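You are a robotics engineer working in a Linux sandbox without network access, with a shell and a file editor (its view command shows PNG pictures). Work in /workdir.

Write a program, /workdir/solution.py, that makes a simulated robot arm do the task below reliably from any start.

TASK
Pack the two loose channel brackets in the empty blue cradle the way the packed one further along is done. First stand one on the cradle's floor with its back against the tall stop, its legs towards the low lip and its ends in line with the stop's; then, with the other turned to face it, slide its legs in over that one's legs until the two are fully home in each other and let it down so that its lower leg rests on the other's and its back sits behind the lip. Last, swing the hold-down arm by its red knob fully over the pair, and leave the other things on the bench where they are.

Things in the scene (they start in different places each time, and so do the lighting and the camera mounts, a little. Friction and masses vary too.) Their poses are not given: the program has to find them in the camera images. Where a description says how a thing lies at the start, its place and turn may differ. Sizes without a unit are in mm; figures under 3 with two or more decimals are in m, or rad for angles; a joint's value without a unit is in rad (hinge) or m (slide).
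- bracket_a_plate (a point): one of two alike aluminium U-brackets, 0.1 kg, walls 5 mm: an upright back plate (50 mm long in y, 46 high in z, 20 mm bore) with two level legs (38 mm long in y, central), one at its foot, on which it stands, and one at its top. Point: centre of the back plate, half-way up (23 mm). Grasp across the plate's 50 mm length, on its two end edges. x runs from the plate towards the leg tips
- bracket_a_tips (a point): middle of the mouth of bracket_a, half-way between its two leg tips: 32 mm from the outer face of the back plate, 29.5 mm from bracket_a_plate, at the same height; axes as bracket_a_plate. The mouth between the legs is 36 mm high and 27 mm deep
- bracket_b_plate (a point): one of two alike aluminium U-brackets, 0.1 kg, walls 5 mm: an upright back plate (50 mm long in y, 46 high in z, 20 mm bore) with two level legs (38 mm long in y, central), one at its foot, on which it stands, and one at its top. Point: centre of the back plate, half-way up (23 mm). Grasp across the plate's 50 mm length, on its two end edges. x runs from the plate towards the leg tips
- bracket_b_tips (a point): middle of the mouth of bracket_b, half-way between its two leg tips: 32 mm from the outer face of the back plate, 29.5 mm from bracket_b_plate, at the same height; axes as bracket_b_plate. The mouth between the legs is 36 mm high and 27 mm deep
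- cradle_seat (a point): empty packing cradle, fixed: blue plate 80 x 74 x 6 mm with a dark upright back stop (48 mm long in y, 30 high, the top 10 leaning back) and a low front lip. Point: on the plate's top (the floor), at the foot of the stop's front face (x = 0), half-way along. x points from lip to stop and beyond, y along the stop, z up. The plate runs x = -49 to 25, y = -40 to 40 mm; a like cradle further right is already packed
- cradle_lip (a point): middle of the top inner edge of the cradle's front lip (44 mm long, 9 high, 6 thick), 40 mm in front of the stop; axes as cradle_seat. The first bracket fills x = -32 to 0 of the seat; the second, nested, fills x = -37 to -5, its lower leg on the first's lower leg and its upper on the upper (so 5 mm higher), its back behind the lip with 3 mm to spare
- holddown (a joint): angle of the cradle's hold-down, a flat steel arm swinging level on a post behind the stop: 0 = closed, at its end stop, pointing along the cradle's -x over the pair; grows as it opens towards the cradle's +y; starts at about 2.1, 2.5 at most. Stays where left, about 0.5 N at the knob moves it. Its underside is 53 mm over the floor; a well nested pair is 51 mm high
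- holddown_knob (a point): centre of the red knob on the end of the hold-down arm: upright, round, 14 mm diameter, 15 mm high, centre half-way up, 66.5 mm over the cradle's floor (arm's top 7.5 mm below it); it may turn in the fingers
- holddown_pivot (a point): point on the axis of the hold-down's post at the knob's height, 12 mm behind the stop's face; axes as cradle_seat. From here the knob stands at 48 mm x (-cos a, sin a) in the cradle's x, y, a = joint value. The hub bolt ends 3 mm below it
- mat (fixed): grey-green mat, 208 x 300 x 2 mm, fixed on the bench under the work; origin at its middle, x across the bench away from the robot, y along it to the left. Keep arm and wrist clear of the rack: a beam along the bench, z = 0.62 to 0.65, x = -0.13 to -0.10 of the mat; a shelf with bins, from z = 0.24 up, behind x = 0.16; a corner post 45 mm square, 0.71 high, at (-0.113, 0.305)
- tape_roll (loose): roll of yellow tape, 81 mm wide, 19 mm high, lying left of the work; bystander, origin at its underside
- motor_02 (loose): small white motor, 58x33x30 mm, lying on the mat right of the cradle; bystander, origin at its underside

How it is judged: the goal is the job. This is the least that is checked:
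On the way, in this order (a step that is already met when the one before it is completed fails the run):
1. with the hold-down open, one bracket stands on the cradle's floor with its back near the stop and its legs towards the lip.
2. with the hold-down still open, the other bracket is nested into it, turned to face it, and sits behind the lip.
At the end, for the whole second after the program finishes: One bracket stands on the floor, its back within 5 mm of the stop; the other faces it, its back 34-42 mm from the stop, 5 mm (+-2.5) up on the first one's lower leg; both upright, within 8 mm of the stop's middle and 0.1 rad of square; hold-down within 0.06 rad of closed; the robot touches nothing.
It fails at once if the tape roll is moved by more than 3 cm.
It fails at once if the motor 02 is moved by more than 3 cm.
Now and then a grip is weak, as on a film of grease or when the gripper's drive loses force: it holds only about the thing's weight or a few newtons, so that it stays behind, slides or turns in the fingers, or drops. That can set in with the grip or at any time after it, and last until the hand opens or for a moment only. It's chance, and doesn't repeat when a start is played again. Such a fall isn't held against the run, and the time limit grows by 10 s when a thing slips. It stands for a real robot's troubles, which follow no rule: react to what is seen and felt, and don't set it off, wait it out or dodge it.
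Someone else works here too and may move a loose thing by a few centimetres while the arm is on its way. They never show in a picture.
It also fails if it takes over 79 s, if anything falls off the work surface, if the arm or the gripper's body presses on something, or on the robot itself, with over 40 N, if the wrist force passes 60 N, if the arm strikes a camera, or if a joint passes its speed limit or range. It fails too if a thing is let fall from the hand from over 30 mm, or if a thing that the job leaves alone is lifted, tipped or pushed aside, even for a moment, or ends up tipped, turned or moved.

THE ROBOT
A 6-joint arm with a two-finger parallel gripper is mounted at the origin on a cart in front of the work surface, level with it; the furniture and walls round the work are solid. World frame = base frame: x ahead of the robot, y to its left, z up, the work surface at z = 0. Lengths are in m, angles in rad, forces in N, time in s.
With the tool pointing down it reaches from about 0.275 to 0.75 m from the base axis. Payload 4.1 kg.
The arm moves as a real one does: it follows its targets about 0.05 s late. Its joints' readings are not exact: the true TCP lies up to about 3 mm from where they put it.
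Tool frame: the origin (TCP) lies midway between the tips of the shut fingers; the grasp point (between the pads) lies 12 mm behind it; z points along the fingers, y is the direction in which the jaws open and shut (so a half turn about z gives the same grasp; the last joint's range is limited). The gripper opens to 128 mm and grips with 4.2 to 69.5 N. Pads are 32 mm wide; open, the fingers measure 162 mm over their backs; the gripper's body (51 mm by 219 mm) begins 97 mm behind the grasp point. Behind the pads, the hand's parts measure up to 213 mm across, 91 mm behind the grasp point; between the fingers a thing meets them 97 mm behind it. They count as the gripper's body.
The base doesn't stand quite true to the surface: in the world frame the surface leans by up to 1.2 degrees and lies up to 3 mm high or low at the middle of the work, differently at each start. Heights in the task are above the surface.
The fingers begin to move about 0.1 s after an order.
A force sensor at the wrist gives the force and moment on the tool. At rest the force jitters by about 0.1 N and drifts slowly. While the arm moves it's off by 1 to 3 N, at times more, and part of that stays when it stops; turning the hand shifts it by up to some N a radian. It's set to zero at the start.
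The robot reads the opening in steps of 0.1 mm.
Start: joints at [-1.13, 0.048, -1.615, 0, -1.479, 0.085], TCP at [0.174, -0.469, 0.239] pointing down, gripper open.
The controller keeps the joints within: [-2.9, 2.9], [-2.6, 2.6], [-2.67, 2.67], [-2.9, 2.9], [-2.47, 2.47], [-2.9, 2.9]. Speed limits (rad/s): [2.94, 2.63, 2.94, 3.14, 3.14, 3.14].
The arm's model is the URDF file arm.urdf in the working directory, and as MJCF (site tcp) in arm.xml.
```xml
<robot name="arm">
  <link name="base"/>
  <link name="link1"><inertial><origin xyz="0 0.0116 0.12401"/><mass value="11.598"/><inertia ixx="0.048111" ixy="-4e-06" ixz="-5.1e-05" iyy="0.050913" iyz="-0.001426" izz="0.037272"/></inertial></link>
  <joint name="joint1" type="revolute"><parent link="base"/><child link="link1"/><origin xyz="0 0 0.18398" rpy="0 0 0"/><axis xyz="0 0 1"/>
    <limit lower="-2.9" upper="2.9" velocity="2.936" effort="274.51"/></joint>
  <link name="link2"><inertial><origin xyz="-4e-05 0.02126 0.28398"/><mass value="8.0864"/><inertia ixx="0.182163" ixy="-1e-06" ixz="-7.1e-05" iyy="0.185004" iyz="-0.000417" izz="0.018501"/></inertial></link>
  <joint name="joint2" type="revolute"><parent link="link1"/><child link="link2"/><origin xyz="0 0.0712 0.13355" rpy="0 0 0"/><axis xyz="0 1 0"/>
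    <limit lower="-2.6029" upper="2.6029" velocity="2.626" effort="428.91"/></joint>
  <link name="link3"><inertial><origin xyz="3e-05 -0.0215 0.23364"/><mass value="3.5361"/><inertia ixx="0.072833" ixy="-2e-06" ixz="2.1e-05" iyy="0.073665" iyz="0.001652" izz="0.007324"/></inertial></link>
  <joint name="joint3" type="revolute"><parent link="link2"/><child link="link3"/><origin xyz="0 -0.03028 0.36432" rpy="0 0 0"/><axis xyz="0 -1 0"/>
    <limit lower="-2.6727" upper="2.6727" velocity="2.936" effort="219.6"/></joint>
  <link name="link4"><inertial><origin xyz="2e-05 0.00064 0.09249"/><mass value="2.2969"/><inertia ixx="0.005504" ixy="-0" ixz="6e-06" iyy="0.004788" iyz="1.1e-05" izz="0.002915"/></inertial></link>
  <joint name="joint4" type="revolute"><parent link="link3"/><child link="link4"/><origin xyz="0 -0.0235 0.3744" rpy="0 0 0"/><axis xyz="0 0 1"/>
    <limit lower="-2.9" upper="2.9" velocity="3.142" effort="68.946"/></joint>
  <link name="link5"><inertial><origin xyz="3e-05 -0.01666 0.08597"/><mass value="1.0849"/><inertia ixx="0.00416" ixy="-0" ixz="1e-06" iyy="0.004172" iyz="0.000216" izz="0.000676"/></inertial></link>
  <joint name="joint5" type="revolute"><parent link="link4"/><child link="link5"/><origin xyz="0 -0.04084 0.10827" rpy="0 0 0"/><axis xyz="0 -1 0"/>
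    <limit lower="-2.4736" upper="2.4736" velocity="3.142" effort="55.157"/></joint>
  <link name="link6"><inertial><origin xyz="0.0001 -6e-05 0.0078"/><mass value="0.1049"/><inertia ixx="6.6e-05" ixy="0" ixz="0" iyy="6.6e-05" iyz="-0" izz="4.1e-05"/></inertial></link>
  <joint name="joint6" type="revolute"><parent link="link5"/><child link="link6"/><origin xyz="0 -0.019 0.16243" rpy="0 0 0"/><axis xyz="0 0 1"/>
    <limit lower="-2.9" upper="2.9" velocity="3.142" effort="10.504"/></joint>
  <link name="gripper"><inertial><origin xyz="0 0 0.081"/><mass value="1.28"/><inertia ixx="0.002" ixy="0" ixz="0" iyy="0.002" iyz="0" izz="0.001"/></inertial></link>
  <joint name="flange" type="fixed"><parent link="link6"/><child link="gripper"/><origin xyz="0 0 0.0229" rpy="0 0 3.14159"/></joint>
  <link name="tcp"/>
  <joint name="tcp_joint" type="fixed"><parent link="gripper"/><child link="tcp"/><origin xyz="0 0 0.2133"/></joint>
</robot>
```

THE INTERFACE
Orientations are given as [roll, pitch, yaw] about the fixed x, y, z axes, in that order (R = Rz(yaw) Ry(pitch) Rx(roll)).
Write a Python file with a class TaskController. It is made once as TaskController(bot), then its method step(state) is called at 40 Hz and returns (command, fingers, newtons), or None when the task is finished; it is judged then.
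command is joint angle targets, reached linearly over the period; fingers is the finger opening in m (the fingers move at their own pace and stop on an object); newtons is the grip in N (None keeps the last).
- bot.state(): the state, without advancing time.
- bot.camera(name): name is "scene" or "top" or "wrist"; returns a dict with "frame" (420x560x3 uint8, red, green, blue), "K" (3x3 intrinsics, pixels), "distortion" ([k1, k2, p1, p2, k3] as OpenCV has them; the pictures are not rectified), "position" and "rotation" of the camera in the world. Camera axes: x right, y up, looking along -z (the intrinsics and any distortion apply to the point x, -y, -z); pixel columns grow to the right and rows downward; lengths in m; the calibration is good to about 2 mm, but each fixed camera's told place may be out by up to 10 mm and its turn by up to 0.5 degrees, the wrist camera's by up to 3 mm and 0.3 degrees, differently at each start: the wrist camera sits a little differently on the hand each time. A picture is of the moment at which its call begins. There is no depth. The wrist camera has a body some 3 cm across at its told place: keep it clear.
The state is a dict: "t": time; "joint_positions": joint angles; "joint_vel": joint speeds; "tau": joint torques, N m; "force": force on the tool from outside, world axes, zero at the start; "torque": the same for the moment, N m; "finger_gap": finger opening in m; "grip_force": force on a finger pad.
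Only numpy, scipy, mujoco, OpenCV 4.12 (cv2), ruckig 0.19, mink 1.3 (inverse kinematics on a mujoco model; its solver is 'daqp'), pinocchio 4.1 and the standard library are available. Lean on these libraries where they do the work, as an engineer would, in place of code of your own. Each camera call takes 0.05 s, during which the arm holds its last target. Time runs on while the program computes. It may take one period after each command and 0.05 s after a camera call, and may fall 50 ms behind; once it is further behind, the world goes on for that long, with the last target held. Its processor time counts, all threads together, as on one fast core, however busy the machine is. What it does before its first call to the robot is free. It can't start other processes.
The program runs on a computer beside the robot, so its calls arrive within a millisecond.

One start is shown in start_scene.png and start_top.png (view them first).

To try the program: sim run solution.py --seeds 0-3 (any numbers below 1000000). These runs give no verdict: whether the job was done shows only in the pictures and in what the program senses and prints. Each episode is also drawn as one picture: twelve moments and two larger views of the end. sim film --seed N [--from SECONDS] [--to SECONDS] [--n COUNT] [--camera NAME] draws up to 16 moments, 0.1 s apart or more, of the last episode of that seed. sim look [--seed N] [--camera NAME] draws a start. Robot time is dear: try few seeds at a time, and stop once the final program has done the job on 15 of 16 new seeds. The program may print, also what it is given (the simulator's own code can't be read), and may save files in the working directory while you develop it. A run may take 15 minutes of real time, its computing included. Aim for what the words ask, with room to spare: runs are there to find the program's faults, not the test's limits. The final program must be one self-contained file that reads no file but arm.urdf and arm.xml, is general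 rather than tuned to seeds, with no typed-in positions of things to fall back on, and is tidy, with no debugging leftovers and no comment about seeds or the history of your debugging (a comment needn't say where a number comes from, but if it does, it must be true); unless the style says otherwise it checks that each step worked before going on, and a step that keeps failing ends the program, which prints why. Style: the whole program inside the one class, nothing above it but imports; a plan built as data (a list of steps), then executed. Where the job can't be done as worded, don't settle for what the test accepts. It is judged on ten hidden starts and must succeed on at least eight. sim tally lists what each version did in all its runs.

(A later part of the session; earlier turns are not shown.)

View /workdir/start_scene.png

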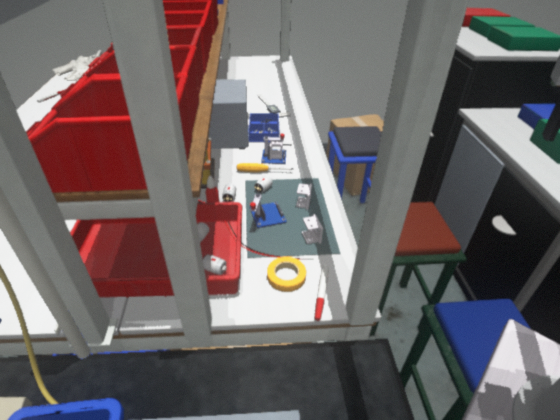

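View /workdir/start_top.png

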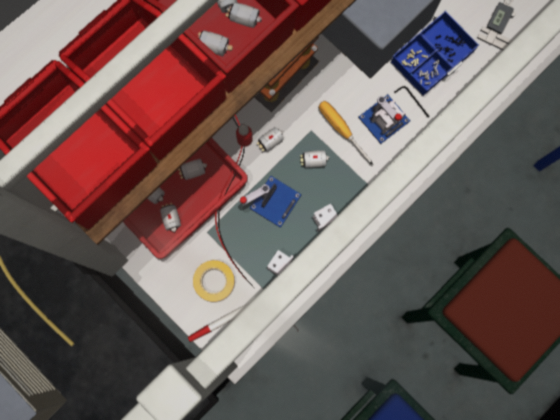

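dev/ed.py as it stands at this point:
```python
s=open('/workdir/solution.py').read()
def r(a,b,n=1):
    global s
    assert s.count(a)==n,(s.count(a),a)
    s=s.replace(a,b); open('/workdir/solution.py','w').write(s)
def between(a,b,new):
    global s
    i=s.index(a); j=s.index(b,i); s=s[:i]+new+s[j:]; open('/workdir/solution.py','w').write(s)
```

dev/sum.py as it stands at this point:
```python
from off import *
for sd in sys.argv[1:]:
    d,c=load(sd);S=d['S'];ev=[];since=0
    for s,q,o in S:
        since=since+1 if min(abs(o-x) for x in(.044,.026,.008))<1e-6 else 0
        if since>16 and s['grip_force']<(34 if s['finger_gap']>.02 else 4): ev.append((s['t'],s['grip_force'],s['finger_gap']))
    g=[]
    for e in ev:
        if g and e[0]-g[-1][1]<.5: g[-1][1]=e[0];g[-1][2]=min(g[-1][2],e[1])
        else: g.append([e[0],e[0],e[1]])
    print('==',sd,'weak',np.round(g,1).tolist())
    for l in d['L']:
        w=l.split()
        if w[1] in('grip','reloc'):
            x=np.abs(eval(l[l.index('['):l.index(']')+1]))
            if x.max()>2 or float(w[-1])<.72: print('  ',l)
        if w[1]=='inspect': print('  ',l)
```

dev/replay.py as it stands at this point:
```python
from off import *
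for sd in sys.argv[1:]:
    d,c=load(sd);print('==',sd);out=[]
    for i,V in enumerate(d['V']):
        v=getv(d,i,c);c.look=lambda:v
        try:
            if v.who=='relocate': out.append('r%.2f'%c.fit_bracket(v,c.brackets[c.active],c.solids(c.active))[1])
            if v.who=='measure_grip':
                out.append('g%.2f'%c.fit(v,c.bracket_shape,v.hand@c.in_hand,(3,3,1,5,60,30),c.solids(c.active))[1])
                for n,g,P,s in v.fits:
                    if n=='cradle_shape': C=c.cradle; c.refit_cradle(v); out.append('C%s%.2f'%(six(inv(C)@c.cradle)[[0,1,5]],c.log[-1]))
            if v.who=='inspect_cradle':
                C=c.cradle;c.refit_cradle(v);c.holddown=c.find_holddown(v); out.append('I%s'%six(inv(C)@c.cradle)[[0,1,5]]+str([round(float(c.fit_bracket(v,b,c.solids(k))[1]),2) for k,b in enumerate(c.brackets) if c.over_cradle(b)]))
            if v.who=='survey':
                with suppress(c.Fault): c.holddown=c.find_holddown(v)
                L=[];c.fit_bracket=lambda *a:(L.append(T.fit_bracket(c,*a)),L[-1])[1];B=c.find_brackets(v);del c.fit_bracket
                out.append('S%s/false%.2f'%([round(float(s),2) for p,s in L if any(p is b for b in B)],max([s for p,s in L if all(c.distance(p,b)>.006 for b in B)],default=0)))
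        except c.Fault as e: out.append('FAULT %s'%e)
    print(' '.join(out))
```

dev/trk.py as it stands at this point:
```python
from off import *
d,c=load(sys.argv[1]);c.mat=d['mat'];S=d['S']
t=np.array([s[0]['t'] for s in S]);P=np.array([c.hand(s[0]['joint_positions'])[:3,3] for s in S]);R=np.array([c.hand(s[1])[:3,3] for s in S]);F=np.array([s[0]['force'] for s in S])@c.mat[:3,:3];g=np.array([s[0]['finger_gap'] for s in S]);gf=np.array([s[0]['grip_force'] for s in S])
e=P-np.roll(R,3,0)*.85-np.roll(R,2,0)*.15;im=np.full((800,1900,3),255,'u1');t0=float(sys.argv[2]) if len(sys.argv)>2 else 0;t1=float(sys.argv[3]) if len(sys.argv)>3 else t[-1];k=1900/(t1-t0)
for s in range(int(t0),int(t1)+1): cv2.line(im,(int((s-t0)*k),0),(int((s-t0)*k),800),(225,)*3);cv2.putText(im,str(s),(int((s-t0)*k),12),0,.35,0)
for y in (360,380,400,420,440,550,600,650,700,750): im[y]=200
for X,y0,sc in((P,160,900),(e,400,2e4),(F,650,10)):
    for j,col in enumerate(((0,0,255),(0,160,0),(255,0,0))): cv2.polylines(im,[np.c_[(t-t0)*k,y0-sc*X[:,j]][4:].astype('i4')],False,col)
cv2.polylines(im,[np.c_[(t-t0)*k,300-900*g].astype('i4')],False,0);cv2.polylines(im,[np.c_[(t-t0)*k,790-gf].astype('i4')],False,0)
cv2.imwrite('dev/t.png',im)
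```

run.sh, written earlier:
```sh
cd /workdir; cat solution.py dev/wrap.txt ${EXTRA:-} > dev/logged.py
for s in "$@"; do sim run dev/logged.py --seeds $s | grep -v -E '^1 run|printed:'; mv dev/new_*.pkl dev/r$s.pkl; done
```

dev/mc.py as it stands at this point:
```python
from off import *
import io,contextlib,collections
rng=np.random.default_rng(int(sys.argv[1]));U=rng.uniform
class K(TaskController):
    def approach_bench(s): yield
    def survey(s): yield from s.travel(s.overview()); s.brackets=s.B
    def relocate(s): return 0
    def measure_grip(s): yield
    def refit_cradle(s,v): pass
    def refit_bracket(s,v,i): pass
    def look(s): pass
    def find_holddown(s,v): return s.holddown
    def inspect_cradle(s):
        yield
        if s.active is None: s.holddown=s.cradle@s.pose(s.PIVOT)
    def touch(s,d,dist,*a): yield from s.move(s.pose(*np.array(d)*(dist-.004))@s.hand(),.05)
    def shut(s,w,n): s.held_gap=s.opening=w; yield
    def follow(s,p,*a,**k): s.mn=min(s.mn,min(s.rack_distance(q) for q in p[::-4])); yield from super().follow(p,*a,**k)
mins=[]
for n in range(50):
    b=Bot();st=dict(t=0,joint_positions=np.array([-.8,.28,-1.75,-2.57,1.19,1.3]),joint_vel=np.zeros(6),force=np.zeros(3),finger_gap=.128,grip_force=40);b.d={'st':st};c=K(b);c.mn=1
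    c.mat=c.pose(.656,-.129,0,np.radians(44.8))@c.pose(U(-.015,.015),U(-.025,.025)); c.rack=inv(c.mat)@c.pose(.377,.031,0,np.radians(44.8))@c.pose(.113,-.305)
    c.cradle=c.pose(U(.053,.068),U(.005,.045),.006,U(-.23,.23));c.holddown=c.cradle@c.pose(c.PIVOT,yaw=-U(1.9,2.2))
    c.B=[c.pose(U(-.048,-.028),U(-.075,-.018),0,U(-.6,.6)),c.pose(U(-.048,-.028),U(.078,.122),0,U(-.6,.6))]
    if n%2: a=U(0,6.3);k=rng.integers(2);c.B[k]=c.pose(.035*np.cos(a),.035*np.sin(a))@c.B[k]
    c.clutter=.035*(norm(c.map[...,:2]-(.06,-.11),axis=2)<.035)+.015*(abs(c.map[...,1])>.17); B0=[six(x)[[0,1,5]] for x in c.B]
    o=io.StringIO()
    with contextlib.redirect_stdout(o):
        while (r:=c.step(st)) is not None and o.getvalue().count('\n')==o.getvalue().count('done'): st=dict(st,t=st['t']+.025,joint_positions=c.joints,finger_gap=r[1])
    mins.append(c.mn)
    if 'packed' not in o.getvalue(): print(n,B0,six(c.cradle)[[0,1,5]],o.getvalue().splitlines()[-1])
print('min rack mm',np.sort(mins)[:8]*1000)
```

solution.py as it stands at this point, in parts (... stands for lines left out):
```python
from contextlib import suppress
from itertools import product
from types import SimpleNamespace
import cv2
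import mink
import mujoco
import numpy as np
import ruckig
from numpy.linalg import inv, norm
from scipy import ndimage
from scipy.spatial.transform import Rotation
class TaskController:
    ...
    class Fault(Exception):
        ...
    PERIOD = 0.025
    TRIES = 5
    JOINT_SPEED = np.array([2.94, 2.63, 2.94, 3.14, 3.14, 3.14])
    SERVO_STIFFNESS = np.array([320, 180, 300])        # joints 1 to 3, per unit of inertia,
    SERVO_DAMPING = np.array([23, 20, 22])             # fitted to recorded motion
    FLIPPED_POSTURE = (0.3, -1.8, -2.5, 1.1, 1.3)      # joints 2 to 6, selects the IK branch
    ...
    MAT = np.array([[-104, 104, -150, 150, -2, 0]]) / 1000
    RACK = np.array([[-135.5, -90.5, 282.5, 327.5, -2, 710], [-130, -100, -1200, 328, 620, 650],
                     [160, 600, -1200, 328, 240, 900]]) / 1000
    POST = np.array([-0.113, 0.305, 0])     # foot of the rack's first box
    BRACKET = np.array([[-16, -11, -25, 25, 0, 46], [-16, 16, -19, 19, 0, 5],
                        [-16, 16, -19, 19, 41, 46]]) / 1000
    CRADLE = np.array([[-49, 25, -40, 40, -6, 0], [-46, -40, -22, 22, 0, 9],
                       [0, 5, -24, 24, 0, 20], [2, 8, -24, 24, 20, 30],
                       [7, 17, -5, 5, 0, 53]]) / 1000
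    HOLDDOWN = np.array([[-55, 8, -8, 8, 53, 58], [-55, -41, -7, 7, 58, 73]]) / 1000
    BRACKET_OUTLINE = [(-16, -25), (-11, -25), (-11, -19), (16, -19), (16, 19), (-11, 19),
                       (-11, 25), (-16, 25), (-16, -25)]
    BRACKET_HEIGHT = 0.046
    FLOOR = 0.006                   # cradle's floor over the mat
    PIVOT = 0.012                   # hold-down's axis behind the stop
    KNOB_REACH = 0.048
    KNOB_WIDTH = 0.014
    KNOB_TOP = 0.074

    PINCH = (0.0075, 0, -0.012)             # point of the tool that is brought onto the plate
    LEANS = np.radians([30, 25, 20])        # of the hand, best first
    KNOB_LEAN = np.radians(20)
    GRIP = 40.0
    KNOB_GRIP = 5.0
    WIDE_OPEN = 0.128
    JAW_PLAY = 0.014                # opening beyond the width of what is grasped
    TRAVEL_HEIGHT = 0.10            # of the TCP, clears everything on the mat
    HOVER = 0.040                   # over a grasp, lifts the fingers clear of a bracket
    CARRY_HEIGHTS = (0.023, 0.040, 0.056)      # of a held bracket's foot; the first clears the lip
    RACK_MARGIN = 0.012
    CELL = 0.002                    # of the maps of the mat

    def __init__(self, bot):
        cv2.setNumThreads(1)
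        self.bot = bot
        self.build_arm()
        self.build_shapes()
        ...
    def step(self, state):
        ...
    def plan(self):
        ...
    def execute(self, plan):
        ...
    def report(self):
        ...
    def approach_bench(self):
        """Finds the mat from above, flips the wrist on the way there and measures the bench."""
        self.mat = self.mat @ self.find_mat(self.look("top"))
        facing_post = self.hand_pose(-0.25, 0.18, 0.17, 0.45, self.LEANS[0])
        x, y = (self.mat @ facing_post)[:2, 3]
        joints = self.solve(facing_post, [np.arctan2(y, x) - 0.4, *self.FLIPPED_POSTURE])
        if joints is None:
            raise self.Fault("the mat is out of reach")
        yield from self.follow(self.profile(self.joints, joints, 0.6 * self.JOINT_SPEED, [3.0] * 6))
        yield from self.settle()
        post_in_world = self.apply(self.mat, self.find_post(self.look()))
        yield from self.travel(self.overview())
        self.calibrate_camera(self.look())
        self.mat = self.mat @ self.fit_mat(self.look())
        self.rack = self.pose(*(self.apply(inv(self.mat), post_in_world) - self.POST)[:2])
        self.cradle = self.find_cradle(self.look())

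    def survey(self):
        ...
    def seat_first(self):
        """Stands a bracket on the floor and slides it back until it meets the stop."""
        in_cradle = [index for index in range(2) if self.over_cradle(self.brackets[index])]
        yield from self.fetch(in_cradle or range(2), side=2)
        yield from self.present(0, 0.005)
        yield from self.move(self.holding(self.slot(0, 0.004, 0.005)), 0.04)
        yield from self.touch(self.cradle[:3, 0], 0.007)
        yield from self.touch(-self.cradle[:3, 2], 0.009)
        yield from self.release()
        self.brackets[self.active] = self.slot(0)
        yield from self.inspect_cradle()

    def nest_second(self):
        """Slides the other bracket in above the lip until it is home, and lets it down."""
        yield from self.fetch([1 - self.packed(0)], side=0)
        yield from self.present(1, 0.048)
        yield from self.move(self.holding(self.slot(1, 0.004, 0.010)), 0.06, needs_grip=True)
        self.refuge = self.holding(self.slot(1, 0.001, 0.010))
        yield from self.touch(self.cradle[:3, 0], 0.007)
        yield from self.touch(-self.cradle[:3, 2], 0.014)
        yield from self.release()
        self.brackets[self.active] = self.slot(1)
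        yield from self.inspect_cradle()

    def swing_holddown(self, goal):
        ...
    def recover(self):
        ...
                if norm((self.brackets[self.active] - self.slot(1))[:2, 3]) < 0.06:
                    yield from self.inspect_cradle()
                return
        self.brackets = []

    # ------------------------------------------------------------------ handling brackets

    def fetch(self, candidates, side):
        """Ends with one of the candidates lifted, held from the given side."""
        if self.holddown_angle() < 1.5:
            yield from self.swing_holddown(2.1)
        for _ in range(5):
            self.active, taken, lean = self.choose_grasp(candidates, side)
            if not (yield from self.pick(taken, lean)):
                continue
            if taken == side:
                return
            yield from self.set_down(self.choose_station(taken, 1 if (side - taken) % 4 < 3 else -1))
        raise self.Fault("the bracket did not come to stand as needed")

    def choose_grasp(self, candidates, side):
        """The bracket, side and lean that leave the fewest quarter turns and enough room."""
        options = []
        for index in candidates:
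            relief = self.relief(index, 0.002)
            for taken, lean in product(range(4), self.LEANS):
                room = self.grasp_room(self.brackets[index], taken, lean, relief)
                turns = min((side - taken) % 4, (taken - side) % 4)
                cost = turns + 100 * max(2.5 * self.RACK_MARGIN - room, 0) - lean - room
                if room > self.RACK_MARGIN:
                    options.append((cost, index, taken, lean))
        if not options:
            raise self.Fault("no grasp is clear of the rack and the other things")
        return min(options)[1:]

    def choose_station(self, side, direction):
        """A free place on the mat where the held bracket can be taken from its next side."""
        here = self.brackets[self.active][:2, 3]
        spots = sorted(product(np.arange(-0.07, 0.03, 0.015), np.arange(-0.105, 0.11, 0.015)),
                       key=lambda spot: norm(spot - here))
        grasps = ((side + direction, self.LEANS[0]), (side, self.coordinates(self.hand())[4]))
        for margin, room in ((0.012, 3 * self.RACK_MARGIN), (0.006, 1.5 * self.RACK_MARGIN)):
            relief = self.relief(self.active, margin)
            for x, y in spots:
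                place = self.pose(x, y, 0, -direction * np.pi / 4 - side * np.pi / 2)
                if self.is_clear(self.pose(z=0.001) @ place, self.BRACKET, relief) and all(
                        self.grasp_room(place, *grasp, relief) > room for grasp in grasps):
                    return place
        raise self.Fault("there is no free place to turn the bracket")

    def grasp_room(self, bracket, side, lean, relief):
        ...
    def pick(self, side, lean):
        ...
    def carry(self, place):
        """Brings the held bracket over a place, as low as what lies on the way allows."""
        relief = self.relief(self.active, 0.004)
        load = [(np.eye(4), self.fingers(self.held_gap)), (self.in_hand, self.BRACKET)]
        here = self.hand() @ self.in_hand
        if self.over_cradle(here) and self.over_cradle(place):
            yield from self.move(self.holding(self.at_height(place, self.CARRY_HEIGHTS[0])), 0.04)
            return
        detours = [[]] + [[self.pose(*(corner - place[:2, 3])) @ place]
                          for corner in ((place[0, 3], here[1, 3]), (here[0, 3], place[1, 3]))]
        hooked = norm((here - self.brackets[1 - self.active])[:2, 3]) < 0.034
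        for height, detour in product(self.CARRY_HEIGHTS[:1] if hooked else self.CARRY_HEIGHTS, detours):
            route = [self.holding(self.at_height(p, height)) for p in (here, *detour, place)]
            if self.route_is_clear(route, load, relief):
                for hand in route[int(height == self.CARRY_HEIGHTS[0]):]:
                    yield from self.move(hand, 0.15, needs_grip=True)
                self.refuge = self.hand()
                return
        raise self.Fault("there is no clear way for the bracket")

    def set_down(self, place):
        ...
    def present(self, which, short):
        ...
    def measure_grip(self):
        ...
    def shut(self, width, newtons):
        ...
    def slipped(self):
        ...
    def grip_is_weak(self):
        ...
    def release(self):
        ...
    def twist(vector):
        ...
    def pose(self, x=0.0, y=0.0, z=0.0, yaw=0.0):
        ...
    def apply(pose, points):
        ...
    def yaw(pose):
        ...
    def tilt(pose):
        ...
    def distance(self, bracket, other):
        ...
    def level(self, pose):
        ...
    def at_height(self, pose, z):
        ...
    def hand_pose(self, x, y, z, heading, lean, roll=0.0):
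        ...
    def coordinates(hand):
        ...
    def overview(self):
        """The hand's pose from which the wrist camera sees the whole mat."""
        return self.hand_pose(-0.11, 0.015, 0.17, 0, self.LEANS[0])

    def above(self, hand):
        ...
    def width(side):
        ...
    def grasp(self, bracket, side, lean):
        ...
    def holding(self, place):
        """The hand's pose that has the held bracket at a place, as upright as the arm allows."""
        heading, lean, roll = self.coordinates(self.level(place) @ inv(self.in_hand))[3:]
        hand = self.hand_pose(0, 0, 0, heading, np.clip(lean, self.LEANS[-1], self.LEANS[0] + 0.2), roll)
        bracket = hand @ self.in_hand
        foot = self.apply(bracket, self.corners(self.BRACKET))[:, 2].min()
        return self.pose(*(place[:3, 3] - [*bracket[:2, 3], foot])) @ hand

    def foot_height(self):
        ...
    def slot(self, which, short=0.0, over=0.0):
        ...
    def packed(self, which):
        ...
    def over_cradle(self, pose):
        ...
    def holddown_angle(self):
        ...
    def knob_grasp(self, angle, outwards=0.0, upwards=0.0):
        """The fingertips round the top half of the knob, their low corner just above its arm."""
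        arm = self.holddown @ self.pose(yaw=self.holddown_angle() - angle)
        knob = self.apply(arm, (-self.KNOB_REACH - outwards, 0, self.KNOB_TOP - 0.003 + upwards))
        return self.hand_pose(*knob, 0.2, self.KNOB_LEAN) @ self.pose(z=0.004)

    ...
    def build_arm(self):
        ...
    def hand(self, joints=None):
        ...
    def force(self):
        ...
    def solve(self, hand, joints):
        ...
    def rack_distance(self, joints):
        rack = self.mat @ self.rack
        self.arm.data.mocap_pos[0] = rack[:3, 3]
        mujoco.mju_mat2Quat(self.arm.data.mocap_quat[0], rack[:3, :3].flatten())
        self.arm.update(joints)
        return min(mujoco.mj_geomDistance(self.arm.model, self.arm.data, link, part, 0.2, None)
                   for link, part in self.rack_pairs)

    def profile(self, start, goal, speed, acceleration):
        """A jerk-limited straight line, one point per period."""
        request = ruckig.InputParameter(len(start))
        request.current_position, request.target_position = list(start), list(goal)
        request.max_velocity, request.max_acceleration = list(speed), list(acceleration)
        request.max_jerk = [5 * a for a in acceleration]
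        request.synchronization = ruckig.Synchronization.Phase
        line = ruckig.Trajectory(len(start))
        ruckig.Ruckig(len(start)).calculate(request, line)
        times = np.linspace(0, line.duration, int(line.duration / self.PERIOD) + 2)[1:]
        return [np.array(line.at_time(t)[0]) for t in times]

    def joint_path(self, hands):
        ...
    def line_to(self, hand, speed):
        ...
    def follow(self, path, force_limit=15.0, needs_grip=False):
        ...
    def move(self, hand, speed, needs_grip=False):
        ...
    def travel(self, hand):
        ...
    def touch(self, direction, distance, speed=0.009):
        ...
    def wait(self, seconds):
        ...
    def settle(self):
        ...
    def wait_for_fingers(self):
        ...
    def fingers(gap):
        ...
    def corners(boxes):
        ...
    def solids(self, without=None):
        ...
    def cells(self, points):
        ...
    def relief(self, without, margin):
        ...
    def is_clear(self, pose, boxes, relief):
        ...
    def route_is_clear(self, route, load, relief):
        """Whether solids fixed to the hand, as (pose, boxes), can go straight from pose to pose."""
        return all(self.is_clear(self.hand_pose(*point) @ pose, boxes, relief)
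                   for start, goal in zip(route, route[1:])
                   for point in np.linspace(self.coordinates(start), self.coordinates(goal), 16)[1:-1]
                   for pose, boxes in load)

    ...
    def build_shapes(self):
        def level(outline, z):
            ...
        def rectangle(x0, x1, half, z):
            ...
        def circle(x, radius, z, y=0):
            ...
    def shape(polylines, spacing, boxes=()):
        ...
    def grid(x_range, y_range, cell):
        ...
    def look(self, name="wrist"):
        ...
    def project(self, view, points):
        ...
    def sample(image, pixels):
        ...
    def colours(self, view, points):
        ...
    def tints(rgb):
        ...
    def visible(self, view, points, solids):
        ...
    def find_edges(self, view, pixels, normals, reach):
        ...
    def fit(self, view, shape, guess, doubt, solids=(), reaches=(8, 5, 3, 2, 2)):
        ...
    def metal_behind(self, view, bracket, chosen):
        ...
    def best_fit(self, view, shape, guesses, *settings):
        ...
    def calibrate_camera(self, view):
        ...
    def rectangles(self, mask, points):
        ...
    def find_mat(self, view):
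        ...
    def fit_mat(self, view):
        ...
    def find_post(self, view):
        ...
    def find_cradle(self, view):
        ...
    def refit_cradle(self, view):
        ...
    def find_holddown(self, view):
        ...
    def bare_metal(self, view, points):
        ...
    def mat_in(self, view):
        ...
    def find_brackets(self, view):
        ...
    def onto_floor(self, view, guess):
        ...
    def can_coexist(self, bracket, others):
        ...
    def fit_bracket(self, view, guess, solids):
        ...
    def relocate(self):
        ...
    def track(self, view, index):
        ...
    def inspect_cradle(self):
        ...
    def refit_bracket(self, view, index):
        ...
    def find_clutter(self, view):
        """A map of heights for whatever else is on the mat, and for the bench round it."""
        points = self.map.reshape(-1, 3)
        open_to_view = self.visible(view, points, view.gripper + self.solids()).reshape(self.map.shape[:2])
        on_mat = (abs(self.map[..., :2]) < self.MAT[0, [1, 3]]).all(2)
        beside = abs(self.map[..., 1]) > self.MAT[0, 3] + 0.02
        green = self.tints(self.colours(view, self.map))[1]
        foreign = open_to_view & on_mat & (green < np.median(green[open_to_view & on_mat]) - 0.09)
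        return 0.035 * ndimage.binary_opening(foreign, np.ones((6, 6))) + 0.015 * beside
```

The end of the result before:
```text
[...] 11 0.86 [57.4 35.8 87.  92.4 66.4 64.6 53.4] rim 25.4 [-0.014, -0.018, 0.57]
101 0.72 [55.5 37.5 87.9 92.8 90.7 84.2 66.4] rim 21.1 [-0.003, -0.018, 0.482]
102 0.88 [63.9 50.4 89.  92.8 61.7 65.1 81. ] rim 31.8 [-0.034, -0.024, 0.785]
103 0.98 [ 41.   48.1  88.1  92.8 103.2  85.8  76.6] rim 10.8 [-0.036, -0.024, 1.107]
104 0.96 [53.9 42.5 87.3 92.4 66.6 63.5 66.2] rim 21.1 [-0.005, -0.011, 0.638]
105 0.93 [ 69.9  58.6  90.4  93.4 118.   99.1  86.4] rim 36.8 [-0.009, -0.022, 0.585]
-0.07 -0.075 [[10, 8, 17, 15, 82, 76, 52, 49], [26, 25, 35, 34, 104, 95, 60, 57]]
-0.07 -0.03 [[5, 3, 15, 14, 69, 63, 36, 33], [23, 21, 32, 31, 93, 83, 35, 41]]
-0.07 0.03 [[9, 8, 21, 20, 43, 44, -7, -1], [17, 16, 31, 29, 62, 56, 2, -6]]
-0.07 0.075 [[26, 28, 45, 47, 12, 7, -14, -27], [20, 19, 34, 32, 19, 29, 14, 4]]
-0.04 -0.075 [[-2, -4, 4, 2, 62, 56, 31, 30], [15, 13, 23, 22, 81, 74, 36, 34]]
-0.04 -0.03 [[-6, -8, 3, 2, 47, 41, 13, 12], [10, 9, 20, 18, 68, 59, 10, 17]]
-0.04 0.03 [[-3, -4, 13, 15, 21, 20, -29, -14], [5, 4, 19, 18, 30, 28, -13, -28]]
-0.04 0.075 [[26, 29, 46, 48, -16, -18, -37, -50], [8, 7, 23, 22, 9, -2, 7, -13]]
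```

```bash
cd /workdir; python - <<'E'
s=open('dev/mc.py').read()
s=s.replace("    c.cradle=c.pose(U(.053","    a=U(0,6.3);m0=c.pose(.65,-.12);c.mat=m0@c.twist(np.r_[0,0,0,np.cos(a),np.sin(a),0]*U(.008,.021))@inv(m0)@c.mat\n    c.cradle=c.pose(U(.053").replace("mins.append(c.mn)","mins.append(c.mn)\n    if c.mn<.012: print(n,'tight',round(c.mn*1000),c.at)")
s=s.replace("s.mn=min(s.mn,min(s.rack_distance(q) for q in p[::-4])); yield","q=min(p[::-4],key=s.rack_distance);m=s.rack_distance(q);s.at=(s.coordinates(s.hand(q)).round(3).tolist(),s.in_hand is not None) if m<s.mn else s.at;s.mn=min(s.mn,m); yield")
open('dev/mc.py','w').write(s)
E
for i in 1 2 3 4; do OPENBLAS_NUM_THREADS=1 python dev/mc.py $i > dev/mc$i.txt 2>&1 & done; wait; cat dev/mc?.txt | sed 's/array//g'
```

```text
5 [([-25.3,  -1.1, -19.8]), ([-31.4,  80.8,  22.4])] [66.8 38.1 10.2] 0.8 s, seat the first bracket: no grasp is clear of the rack and the other things
9 [([-46.5, -47.2, -19.7]), ([-55.3, 133.8,  19.6])] [62.  41.7  5. ] 26.4 s, seat the first bracket: the bracket did not come to stand as needed
16 [([-42.8, -59.9, -14.6]), ([-46. , 110.6,  10.4])] [ 54.8  19.4 -10.7] 11.8 s, seat the first bracket: there is no free place to turn the bracket
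31 tight 11 ([0.055, 0.016, 0.035, 0.213, 0.524, 0.0], True)
32 [([-30.2, -51.1, -16.2]), ([-47.6,  90.7,  19.3])] [66.6  8.9 -3.3] 12.0 s, seat the first bracket: there is no free place to turn the bracket
46 [([-29.1, -29.2, -14.8]), ([-43.4, 112. ,  14.1])] [64.  22.2 -5.8] 26.5 s, seat the first bracket: the bracket did not come to stand as needed
47 tight 5 ([0.053, 0.018, 0.035, 0.227, 0.524, 0.0], True)
47 [([-22.2, -82.4,  15.1]), ([-47.3,  79.6, -31.3])] [57.1 18.7 13. ] 22.0 s, seat the first bracket: the way passes too near the rack
min rack mm [ 4.8 11.2 16.8 18.1 18.8 20.8 20.9 22.3]
9 tight 11 ([0.019, -0.014, 0.072, 0.146, 0.396, -0.0], False)
10 [([-38.6, -41.5,   8.7]), ([-34.1, 117.2, -17.8])] [62.6 19.4  5.2] 24.4 s, nest the second bracket: no grasp is clear of the rack and the other things
15 [([-71.5, -90.1,  -9.7]), ([-46.2,  84.6, -31.3])] [56.7 29.  -1.7] 4.2 s, seat the first bracket: there is no free place to turn the bracket
23 [([-37.9, -91.9,  -9.3]), ([-35.6,  83.7, -21.7])] [61.2 32.1 -9.8] 11.4 s, seat the first bracket: there is no free place to turn the bracket
27 [([ -3.4, -53.2, -30.8]), ([-41.4, 110.8, -32.7])] [63.3  9.2  1. ] 4.2 s, seat the first bracket: there is no free place to turn the bracket
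36 [([-35.3, -30.4,  -1. ]), ([-31. , 108.6, -17.7])] [57.7 13.8  7.9] 26.7 s, seat the first bracket: the bracket did not come to stand as needed
41 tight 11 ([0.042, 0.025, 0.052, 0.285, 0.524, 0.0], True)
42 [([-29.8, -57.4,   6.5]), ([-28.4, 106.4,   6.4])] [65.7 39.5 10.6] 11.8 s, seat the first bracket: there is no free place to turn the bracket
min rack mm [11.2 11.2 18.3 18.7 18.7 19.3 19.9 21.6]
8 [([-38.4, -55.5, -16.4]), ([-36.6,  92. ,   8.2])] [64.2 37.5  8.4] 11.8 s, seat the first bracket: there is no free place to turn the bracket
12 [([-28.7, -74.9, -11. ]), ([-32.6, 108.2,   4.2])] [55.4 22.7  9.8] 11.7 s, seat the first bracket: there is no free place to turn the bracket
13 [([-57.7, -57.4,  -1.4]), ([-47.5, 101.6,  24.6])] [61.4 31.7 -4.6] 12.1 s, seat the first bracket: there is no free place to turn the bracket
18 tight 11 ([0.04, 0.019, 0.052, 0.276, 0.524, 0.0], True)
31 [([-33.8, -41.4, -31.8]), ([-30.6, 142. , -10.4])] [64.8  6.8 -9.7] 24.0 s, nest the second bracket: no grasp is clear of the rack and the other things
35 [([-40.2, -25.7,  21. ]), ([-40.7,  86. ,   8.9])] [55.2 25.7 -9.3] 11.8 s, seat the first bracket: there is no free place to turn the bracket
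41 [([-70.2, -50.7,  -1.5]), ([-44.4,  78.1,  -5.4])] [60.  11.4  2.2] 11.6 s, seat the first bracket: there is no free place to turn the bracket
44 tight 10 ([0.047, -0.065, 0.069, 0.151, 0.524, 0.0], True)
min rack mm [ 9.7 10.6 12.2 14.7 18.5 18.9 19.3 19.6]
0 [([-30.6, -44. ,  27.7]), ([-38.5,  96.9,  19.9])] [62.1 20.1  8. ] 12.0 s, seat the first bracket: there is no free place to turn the bracket
2 [([-38.5, -62.6,  13.2]), ([-32.6,  86.4,  -2.8])] [57.  42.2 -0.2] 11.7 s, seat the first bracket: there is no free place to turn the bracket
4 tight 7 ([0.051, -0.101, 0.069, 0.141, 0.524, 0.0], True)
14 [([-38.6, -67.1,  21. ]), ([-42.1,  98.8,  20.3])] [66.1 16.7  8.5] 12.0 s, seat the first bracket: there is no free place to turn the bracket
20 tight 11 ([0.046, -0.102, 0.069, 0.18, 0.524, 0.0], True)
21 [([-30.9, -54.6,  15.1]), ([-76.1,  95.2,  16. ])] [53.  32.7 -9.4] 11.9 s, seat the first bracket: there is no free place to turn the bracket
24 tight 6 ([0.056, -0.096, 0.069, 0.088, 0.524, 0.0], True)
37 [([-43. , -65.6, -33.4]), ([-42.9, 153.7,  13. ])] [61.8 31.6 -0.8] 12.0 s, seat the first bracket: there is no free place to turn the bracket
42 [([-34.3, -34.9, -27.5]), ([-45.5, 109.9, -28.7])] [61.2 10.7 -5.2] 26.3 s, seat the first bracket: the bracket did not come to stand as needed
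46 [([-47.8, -66.2,  14.4]), ([-38.7, 117.5,  14.5])] [65.6 28.7 -5.3] 11.9 s, seat the first bracket: there is no free place to turn the bracket
min rack mm [ 6.1  6.6 11.4 13.3 20.8 21.5 24.2 24.6]
```

```bash
cd /workdir/dev; python - <<'E'
from ed import *
r("np.radians([30, 25, 20])        #","np.radians([40, 33, 26, 20])    #")
r("KNOB_LEAN = np.radians(20)","KNOB_LEAN = np.radians(27)")
r("RACK_MARGIN = 0.012\n","RACK_MARGIN = 0.015             # twice this is aimed for, half of it is the least allowed\n")
r("JAW_PLAY = 0.014","JAW_PLAY = 0.012")
r("0.015 * beside","0.012 * beside")
r("self.KNOB_TOP - 0.003 + upwards)","self.KNOB_TOP - 0.004 + upwards)")
r("self.hand_pose(*knob, 0.2, self.KNOB_LEAN) @ self.pose(z=0.004)","self.hand_pose(*knob, 0, self.KNOB_LEAN) @ self.pose(0.006, 0, 0.004)")
r("self.LEANS[0] + 0.2)","self.LEANS[0] + 0.15)")
between("            if taken == side:\n","        raise self.Fault(\"the bracket did not",'''            room = self.arm_room([self.grasp(self.slot(which), side, lean)])
            if taken == side and room > self.RACK_MARGIN * (lean < self.LEANS[0]):
                return
            yield from self.set_down(self.choose_station(taken, (0, 1, 1, -1)[(side - taken) % 4]))
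''')
r('''candidates, side):
        """Ends with one of the candidates lifted, held from the given side."""
''','''candidates, which):
        """Ends with one of the candidates lifted and held so that it can go into the given slot."""
        side = (2, 0)[which]
''')
r("range(2), side=2)","range(2), 0)");r("self.packed(0)], side=0)","self.packed(0)], 1)")
between("                cost = turns","                    options.append",'''                crowding = 40 * max(2 * self.RACK_MARGIN - room, 0) + 2 * (room < self.RACK_MARGIN)
                cost = turns + crowding - lean / 2 - room
                if room > self.RACK_MARGIN / 2:
''')
between("        grasps = ((side + direction","    def pick(",'''        relief = self.relief(self.active, 0.008)
        lean = self.coordinates(self.hand())[4]
        best, best_room = None, 1.1 * self.RACK_MARGIN
        for (x, y), slant in product(spots, (-0.15, 0)):
            place = self.pose(x, y, 0, slant - direction * np.pi / 4 - side * np.pi / 2)
            if not self.is_clear(self.pose(z=0.001) @ place, self.BRACKET, relief):
                continue
            room = self.grasp_room(place, side + direction, self.LEANS[0], relief)
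            if room > best_room:
                room = min(room, self.grasp_room(place, side, lean, relief))
            if room > best_room:
                best, best_room = place, room
            if best_room > 2 * self.RACK_MARGIN:
                break
        if best is None:
            raise self.Fault("there is no free place to turn the bracket")
        return best

    def grasp_room(self, bracket, side, lean, relief):
        """The arm's distance from the rack in a grasp; negative if the grasp is impossible."""
        hand = self.grasp(bracket, side, lean)
        if abs(self.coordinates(hand)[3]) > 1.4:
            return -1
        if not self.is_clear(hand, self.fingers(self.width(side) + self.JAW_PLAY), relief):
            return -1
        return self.arm_room([self.above(hand), hand])

''')
r('''    def profile(''','''    def arm_room(self, hands):
        """The arm's least distance from the rack at some poses; negative if one is out of reach."""
        room, joints = np.inf, self.joints
        for hand in hands:
            joints = self.solve(hand, joints)
            if joints is None or (abs(joints) > self.arm.model.jnt_range[:, 1] - 0.03).any():
                return -1
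            room = min(room, self.rack_distance(joints))
        return room

    def profile(''')
between("        for height, detour in product(self.CARRY","                for hand in route[",'''        heights = self.CARRY_HEIGHTS[:1] if hooked else self.CARRY_HEIGHTS
        for room, height, detour in product((self.RACK_MARGIN, self.RACK_MARGIN / 2), heights, detours):
            route = [self.holding(self.at_height(p, height)) for p in (here, *detour, place)]
            if self.route_is_clear(route, load, relief) and self.arm_room(self.along(route, 6)) > room:
''')
between("        return all(self.is_clear(self.hand_pose(*point)","    # ----",'''        return all(self.is_clear(hand @ pose, boxes, relief) for hand in self.along(route, 14) for pose, boxes in load)

    def along(self, route, count):
        """Poses of the hand between each two of a route."""
        for start, goal in zip(route, route[1:]):
            for point in np.linspace(self.coordinates(start), self.coordinates(goal), count + 2)[1:-1]:
                yield self.hand_pose(*point)

''')
E
cd ..; sed -i 's/c.mn<.012/c.mn<.015/' dev/mc.py; for i in 1 2 3 4; do OPENBLAS_NUM_THREADS=1 python dev/mc.py $i > dev/mc$i.txt 2>&1 & done; wait; cat dev/mc?.txt | sed 's/array//g'
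```

```text
5 [([-25.3,  -1.1, -19.8]), ([-31.4,  80.8,  22.4])] [66.8 38.1 10.2] 0.8 s, seat the first bracket: no grasp is clear of the rack and the other things
min rack mm [15.6 17.5 17.5 22.8 23.4 24.3 27.2 29. ]
27 [([ -3.4, -53.2, -30.8]), ([-41.4, 110.8, -32.7])] [63.3  9.2  1. ] 4.2 s, seat the first bracket: there is no free place to turn the bracket
min rack mm [15.2 16.6 17.  17.2 17.3 19.3 19.4 19.8]
31 [([-33.8, -41.4, -31.8]), ([-30.6, 142. , -10.4])] [64.8  6.8 -9.7] 17.3 s, nest the second bracket: no grasp is clear of the rack and the other things
min rack mm [16.1 16.5 17.  19.6 20.1 22.  23.7 24.2]
41 [([-54. , -25.5,  14.1]), ([-40.8, 103.8, -31.6])] [ 55.4  10.5 -10.8] 4.2 s, seat the first bracket: there is no free place to turn the bracket
min rack mm [19.4 19.8 22.  22.5 22.7 23.5 24.  24.9]
```

```bash
cd /workdir/dev; python - <<'E'
from ed import *
r("0.17, 0.45, self.LEANS[0])","0.17, 0.45, self.VIEW_LEAN)")
r("0.17, 0, self.LEANS[0])","0.17, 0, self.VIEW_LEAN)")
r("    KNOB_LEAN =","    VIEW_LEAN = np.radians(30)\n    KNOB_LEAN =")
r("cost = turns + crowding - lean / 2 - room","cost = turns + crowding - lean / 2 - room + 10 * self.brackets[index][1, 3]")
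r('''"""The bracket, side and lean that leave the fewest quarter turns and enough room."""''','''"""A bracket, side and lean: few quarter turns left, enough room, and far from the post."""''')
E
cd ..; for i in 1 2 3 4; do OPENBLAS_NUM_THREADS=1 python dev/mc.py $i > dev/mc$i.txt 2>&1 & done; wait; cat dev/mc?.txt | sed 's/array//g'; bash dev/run.sh 200 206 100 | grep -v drawn; python dev/sum.py 200 206 100 | cut -c1-130; python dev/replay.py 200 206 100; python dev/trk.py 200
```

View /workdir/dev/t.png

```text
5 [([-25.3,  -1.1, -19.8]), ([-31.4,  80.8,  22.4])] [66.8 38.1 10.2] 0.8 s, seat the first bracket: no grasp is clear of the rack and the other things
min rack mm [17.5 22.6 22.8 23.4 24.3 27.2 27.5 29. ]
min rack mm [16.6 17.  17.2 18.3 19.3 19.8 20.1 20.7]
31 [([-33.8, -41.4, -31.8]), ([-30.6, 142. , -10.4])] [64.8  6.8 -9.7] 17.3 s, nest the second bracket: no grasp is clear of the rack and the other things
min rack mm [16.1 16.5 20.1 22.  23.5 24.2 25.5 26.5]
min rack mm [15.2 16.  16.7 22.  22.2 22.7 23.5 24. ]
seed 200: ran (62.65 s, 1.43 s of it while the program computed)
  peaks (forces smoothed over 0.04 s; joint_speed as a share of its limit): {'wrist_N': 14.72, 'joint_speed': 0.66}
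    4.4 s, go to the bench: done
    5.2 s, find the brackets: done
    33.0 s, seat the first bracket: done
    36.2 s, nest the second bracket: the hand met something on its way
    40.3 s, nest the second bracket: the hand met something on its way
    51.4 s, nest the second bracket: done
    60.9 s, close the hold-down: done
    packed: backs -0.6 and 36.8 mm from the stop, -0.1 and -0.3 mm off its middle, hold-down at 0.009 rad
seed 206: ran (53.77 s, 0.99 s of it while the program computed)
  peaks (forces smoothed over 0.04 s; joint_speed as a share of its limit): {'wrist_N': 10.19, 'joint_speed': 0.6}
    4.4 s, go to the bench: done
    5.1 s, find the brackets: done
    32.7 s, seat the first bracket: done
    42.9 s, nest the second bracket: done
    52.1 s, close the hold-down: done
    packed: backs -0.5 and 36.8 mm from the stop, -0.3 and -0.3 mm off its middle, hold-down at 0.003 rad
seed 100: ran (53.67 s, 1.32 s of it while the program computed)
  peaks (forces smoothed over 0.04 s; joint_speed as a share of its limit): {'wrist_N': 10.13, 'joint_speed': 0.6}
    4.4 s, go to the bench: done
    5.3 s, find the brackets: done
    32.8 s, seat the first bracket: done
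    42.7 s, nest the second bracket: done
    52.0 s, close the hold-down: done
    packed: backs -0.8 and 36.5 mm from the stop, -0.6 and -0.4 mm off its middle, hold-down at 0.002 rad
== 200 weak [[14.1, 17.0, 0.0], [51.9, 54.8, 0.0]]
   32.98 inspect [[-15.4, 0.4, 0.0, -0.0, 0.0, 179.9]] hd 2.043 [('c', 0.83), ('c', 0.83), ('c', 0.83), ('b', 0.97), ('b', 0.97)]
   51.41 inspect [[-15.7, 0.3, 0.1, 0.1, -0.0, 180.0], [-20.9, 0.1, 5.0, 0.0, -0.0, -0.1]] hd 2.035 [('c', 0.83), ('c', 0.79), ('c
   60.91 inspect [[-15.4, -0.1, 0.1, 0.1, -0.0, 180.0], [-20.8, -0.3, 5.1, 0.0, 0.1, 0.1]] hd 0.009 [('c', 0.87), ('c', 0.84), ('c
== 206 weak [[14.2, 17.1, 0.0], [43.3, 46.3, 0.0]]
   32.72 inspect [[-15.6, 0.3, 0.0, 0.0, -0.0, 179.8]] hd 2.073 [('c', 0.88), ('c', 0.9), ('c', 0.84), ('b', 0.98), ('b', 0.99)]
   42.87 inspect [[-15.7, -0.1, 0.1, 0.0, 0.0, -179.9], [-21.0, 0.1, 5.0, -0.0, 0.0, -0.0]] hd 2.063 [('c', 0.82), ('c', 0.86), ('
   52.12 inspect [[-15.5, -0.3, 0.1, 0.1, 0.0, -179.9], [-20.8, -0.3, 5.1, -0.0, 0.0, -0.0]] hd 0.003 [('c', 0.9), ('c', 0.9), ('c
== 100 weak [[14.2, 17.1, 0.0], [43.2, 46.1, 0.0]]
   32.75 inspect [[-15.2, -0.4, 0.0, -0.0, -0.0, -179.8]] hd 2.059 [('c', 0.86), ('c', 0.86), ('c', 0.88), ('b', 0.99), ('b', 0.99
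   42.67 inspect [[-15.3, -0.4, 0.1, -0.1, -0.0, 180.0], [-20.6, -0.3, 5.0, 0.0, 0.0, -0.3]] hd 2.061 [('c', 0.86), ('c', 0.85), (
   51.98 inspect [[-15.2, -0.7, 0.1, -0.1, -0.0, -179.8], [-20.5, -0.5, 5.1, 0.0, 0.1, -0.1]] hd 0.002 [('c', 0.84), ('c', 0.83), 
== 200
S[0.92, 0.83]/false0.66 r0.99 r0.98 g0.98 g0.97 r0.94 r0.95 g0.95 g0.94 r0.96 r0.93 g0.95 g0.97 C[-1.   0.4 -0.1]0.83 C[-0.  -0.2 -0. ]0.75 C[-0.  -0.3 -0. ]0.80 I[-0.  -0.6  0. ][0.97] r0.94 r0.95 r0.94 r0.90 r0.97 r0.93 r1.00 r0.99 g0.99 g0.95 C[-0.   0.1 -0.1]0.70 C[ 0.  -0.  -0.1]0.71 C[ 0.   0.1 -0. ]0.77 I[ 0.6 -0.2 -0. ][0.99, 0.91] I[ 0.1  0.5 -0. ][0.97, 0.92]
== 206
S[0.96, 0.96]/false0.00 r1.00 r1.00 g1.00 g1.00 r0.96 r0.93 g0.86 g0.91 r0.99 r0.94 g0.96 g0.92 C[-0.7  1.  -0. ]0.79 C[-0.  -0.1 -0. ]0.73 C[-0. -0. -0.]0.75 I[-0.2 -0.6 -0. ][0.98] r1.00 r1.00 g0.99 g0.89 C[-0.2  0.2 -0.1]0.74 C[ 0. -0. -0.]0.73 C[ 0. -0. -0.]0.73 I[ 0.7 -0.3  0. ][0.95, 0.93] I[-0.1  0.1 -0.1][0.96, 0.95]
== 100
S[0.91, 0.86]/false0.51 r0.95 r0.97 g0.98 g0.99 r0.96 r0.95 g0.92 g0.98 r0.94 r0.95 g0.96 g0.99 C[-0.7  1.  -0.1]0.74 C[-0.   0.4 -0.2]0.77 C[ 0.   0.2 -0.1]0.77 I[-0.   0.4 -0.2][0.99] r0.86 r0.87 g0.98 g0.98 C[ 0.2 -0.4  0. ]0.76 C[ 0.1 -0.  -0. ]0.77 C[0. 0. 0.]0.82 I[ 0.3  0.2 -0. ][0.93, 0.94] I[ 0.1 -0.2  0. ][0.96, 0.95]
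```

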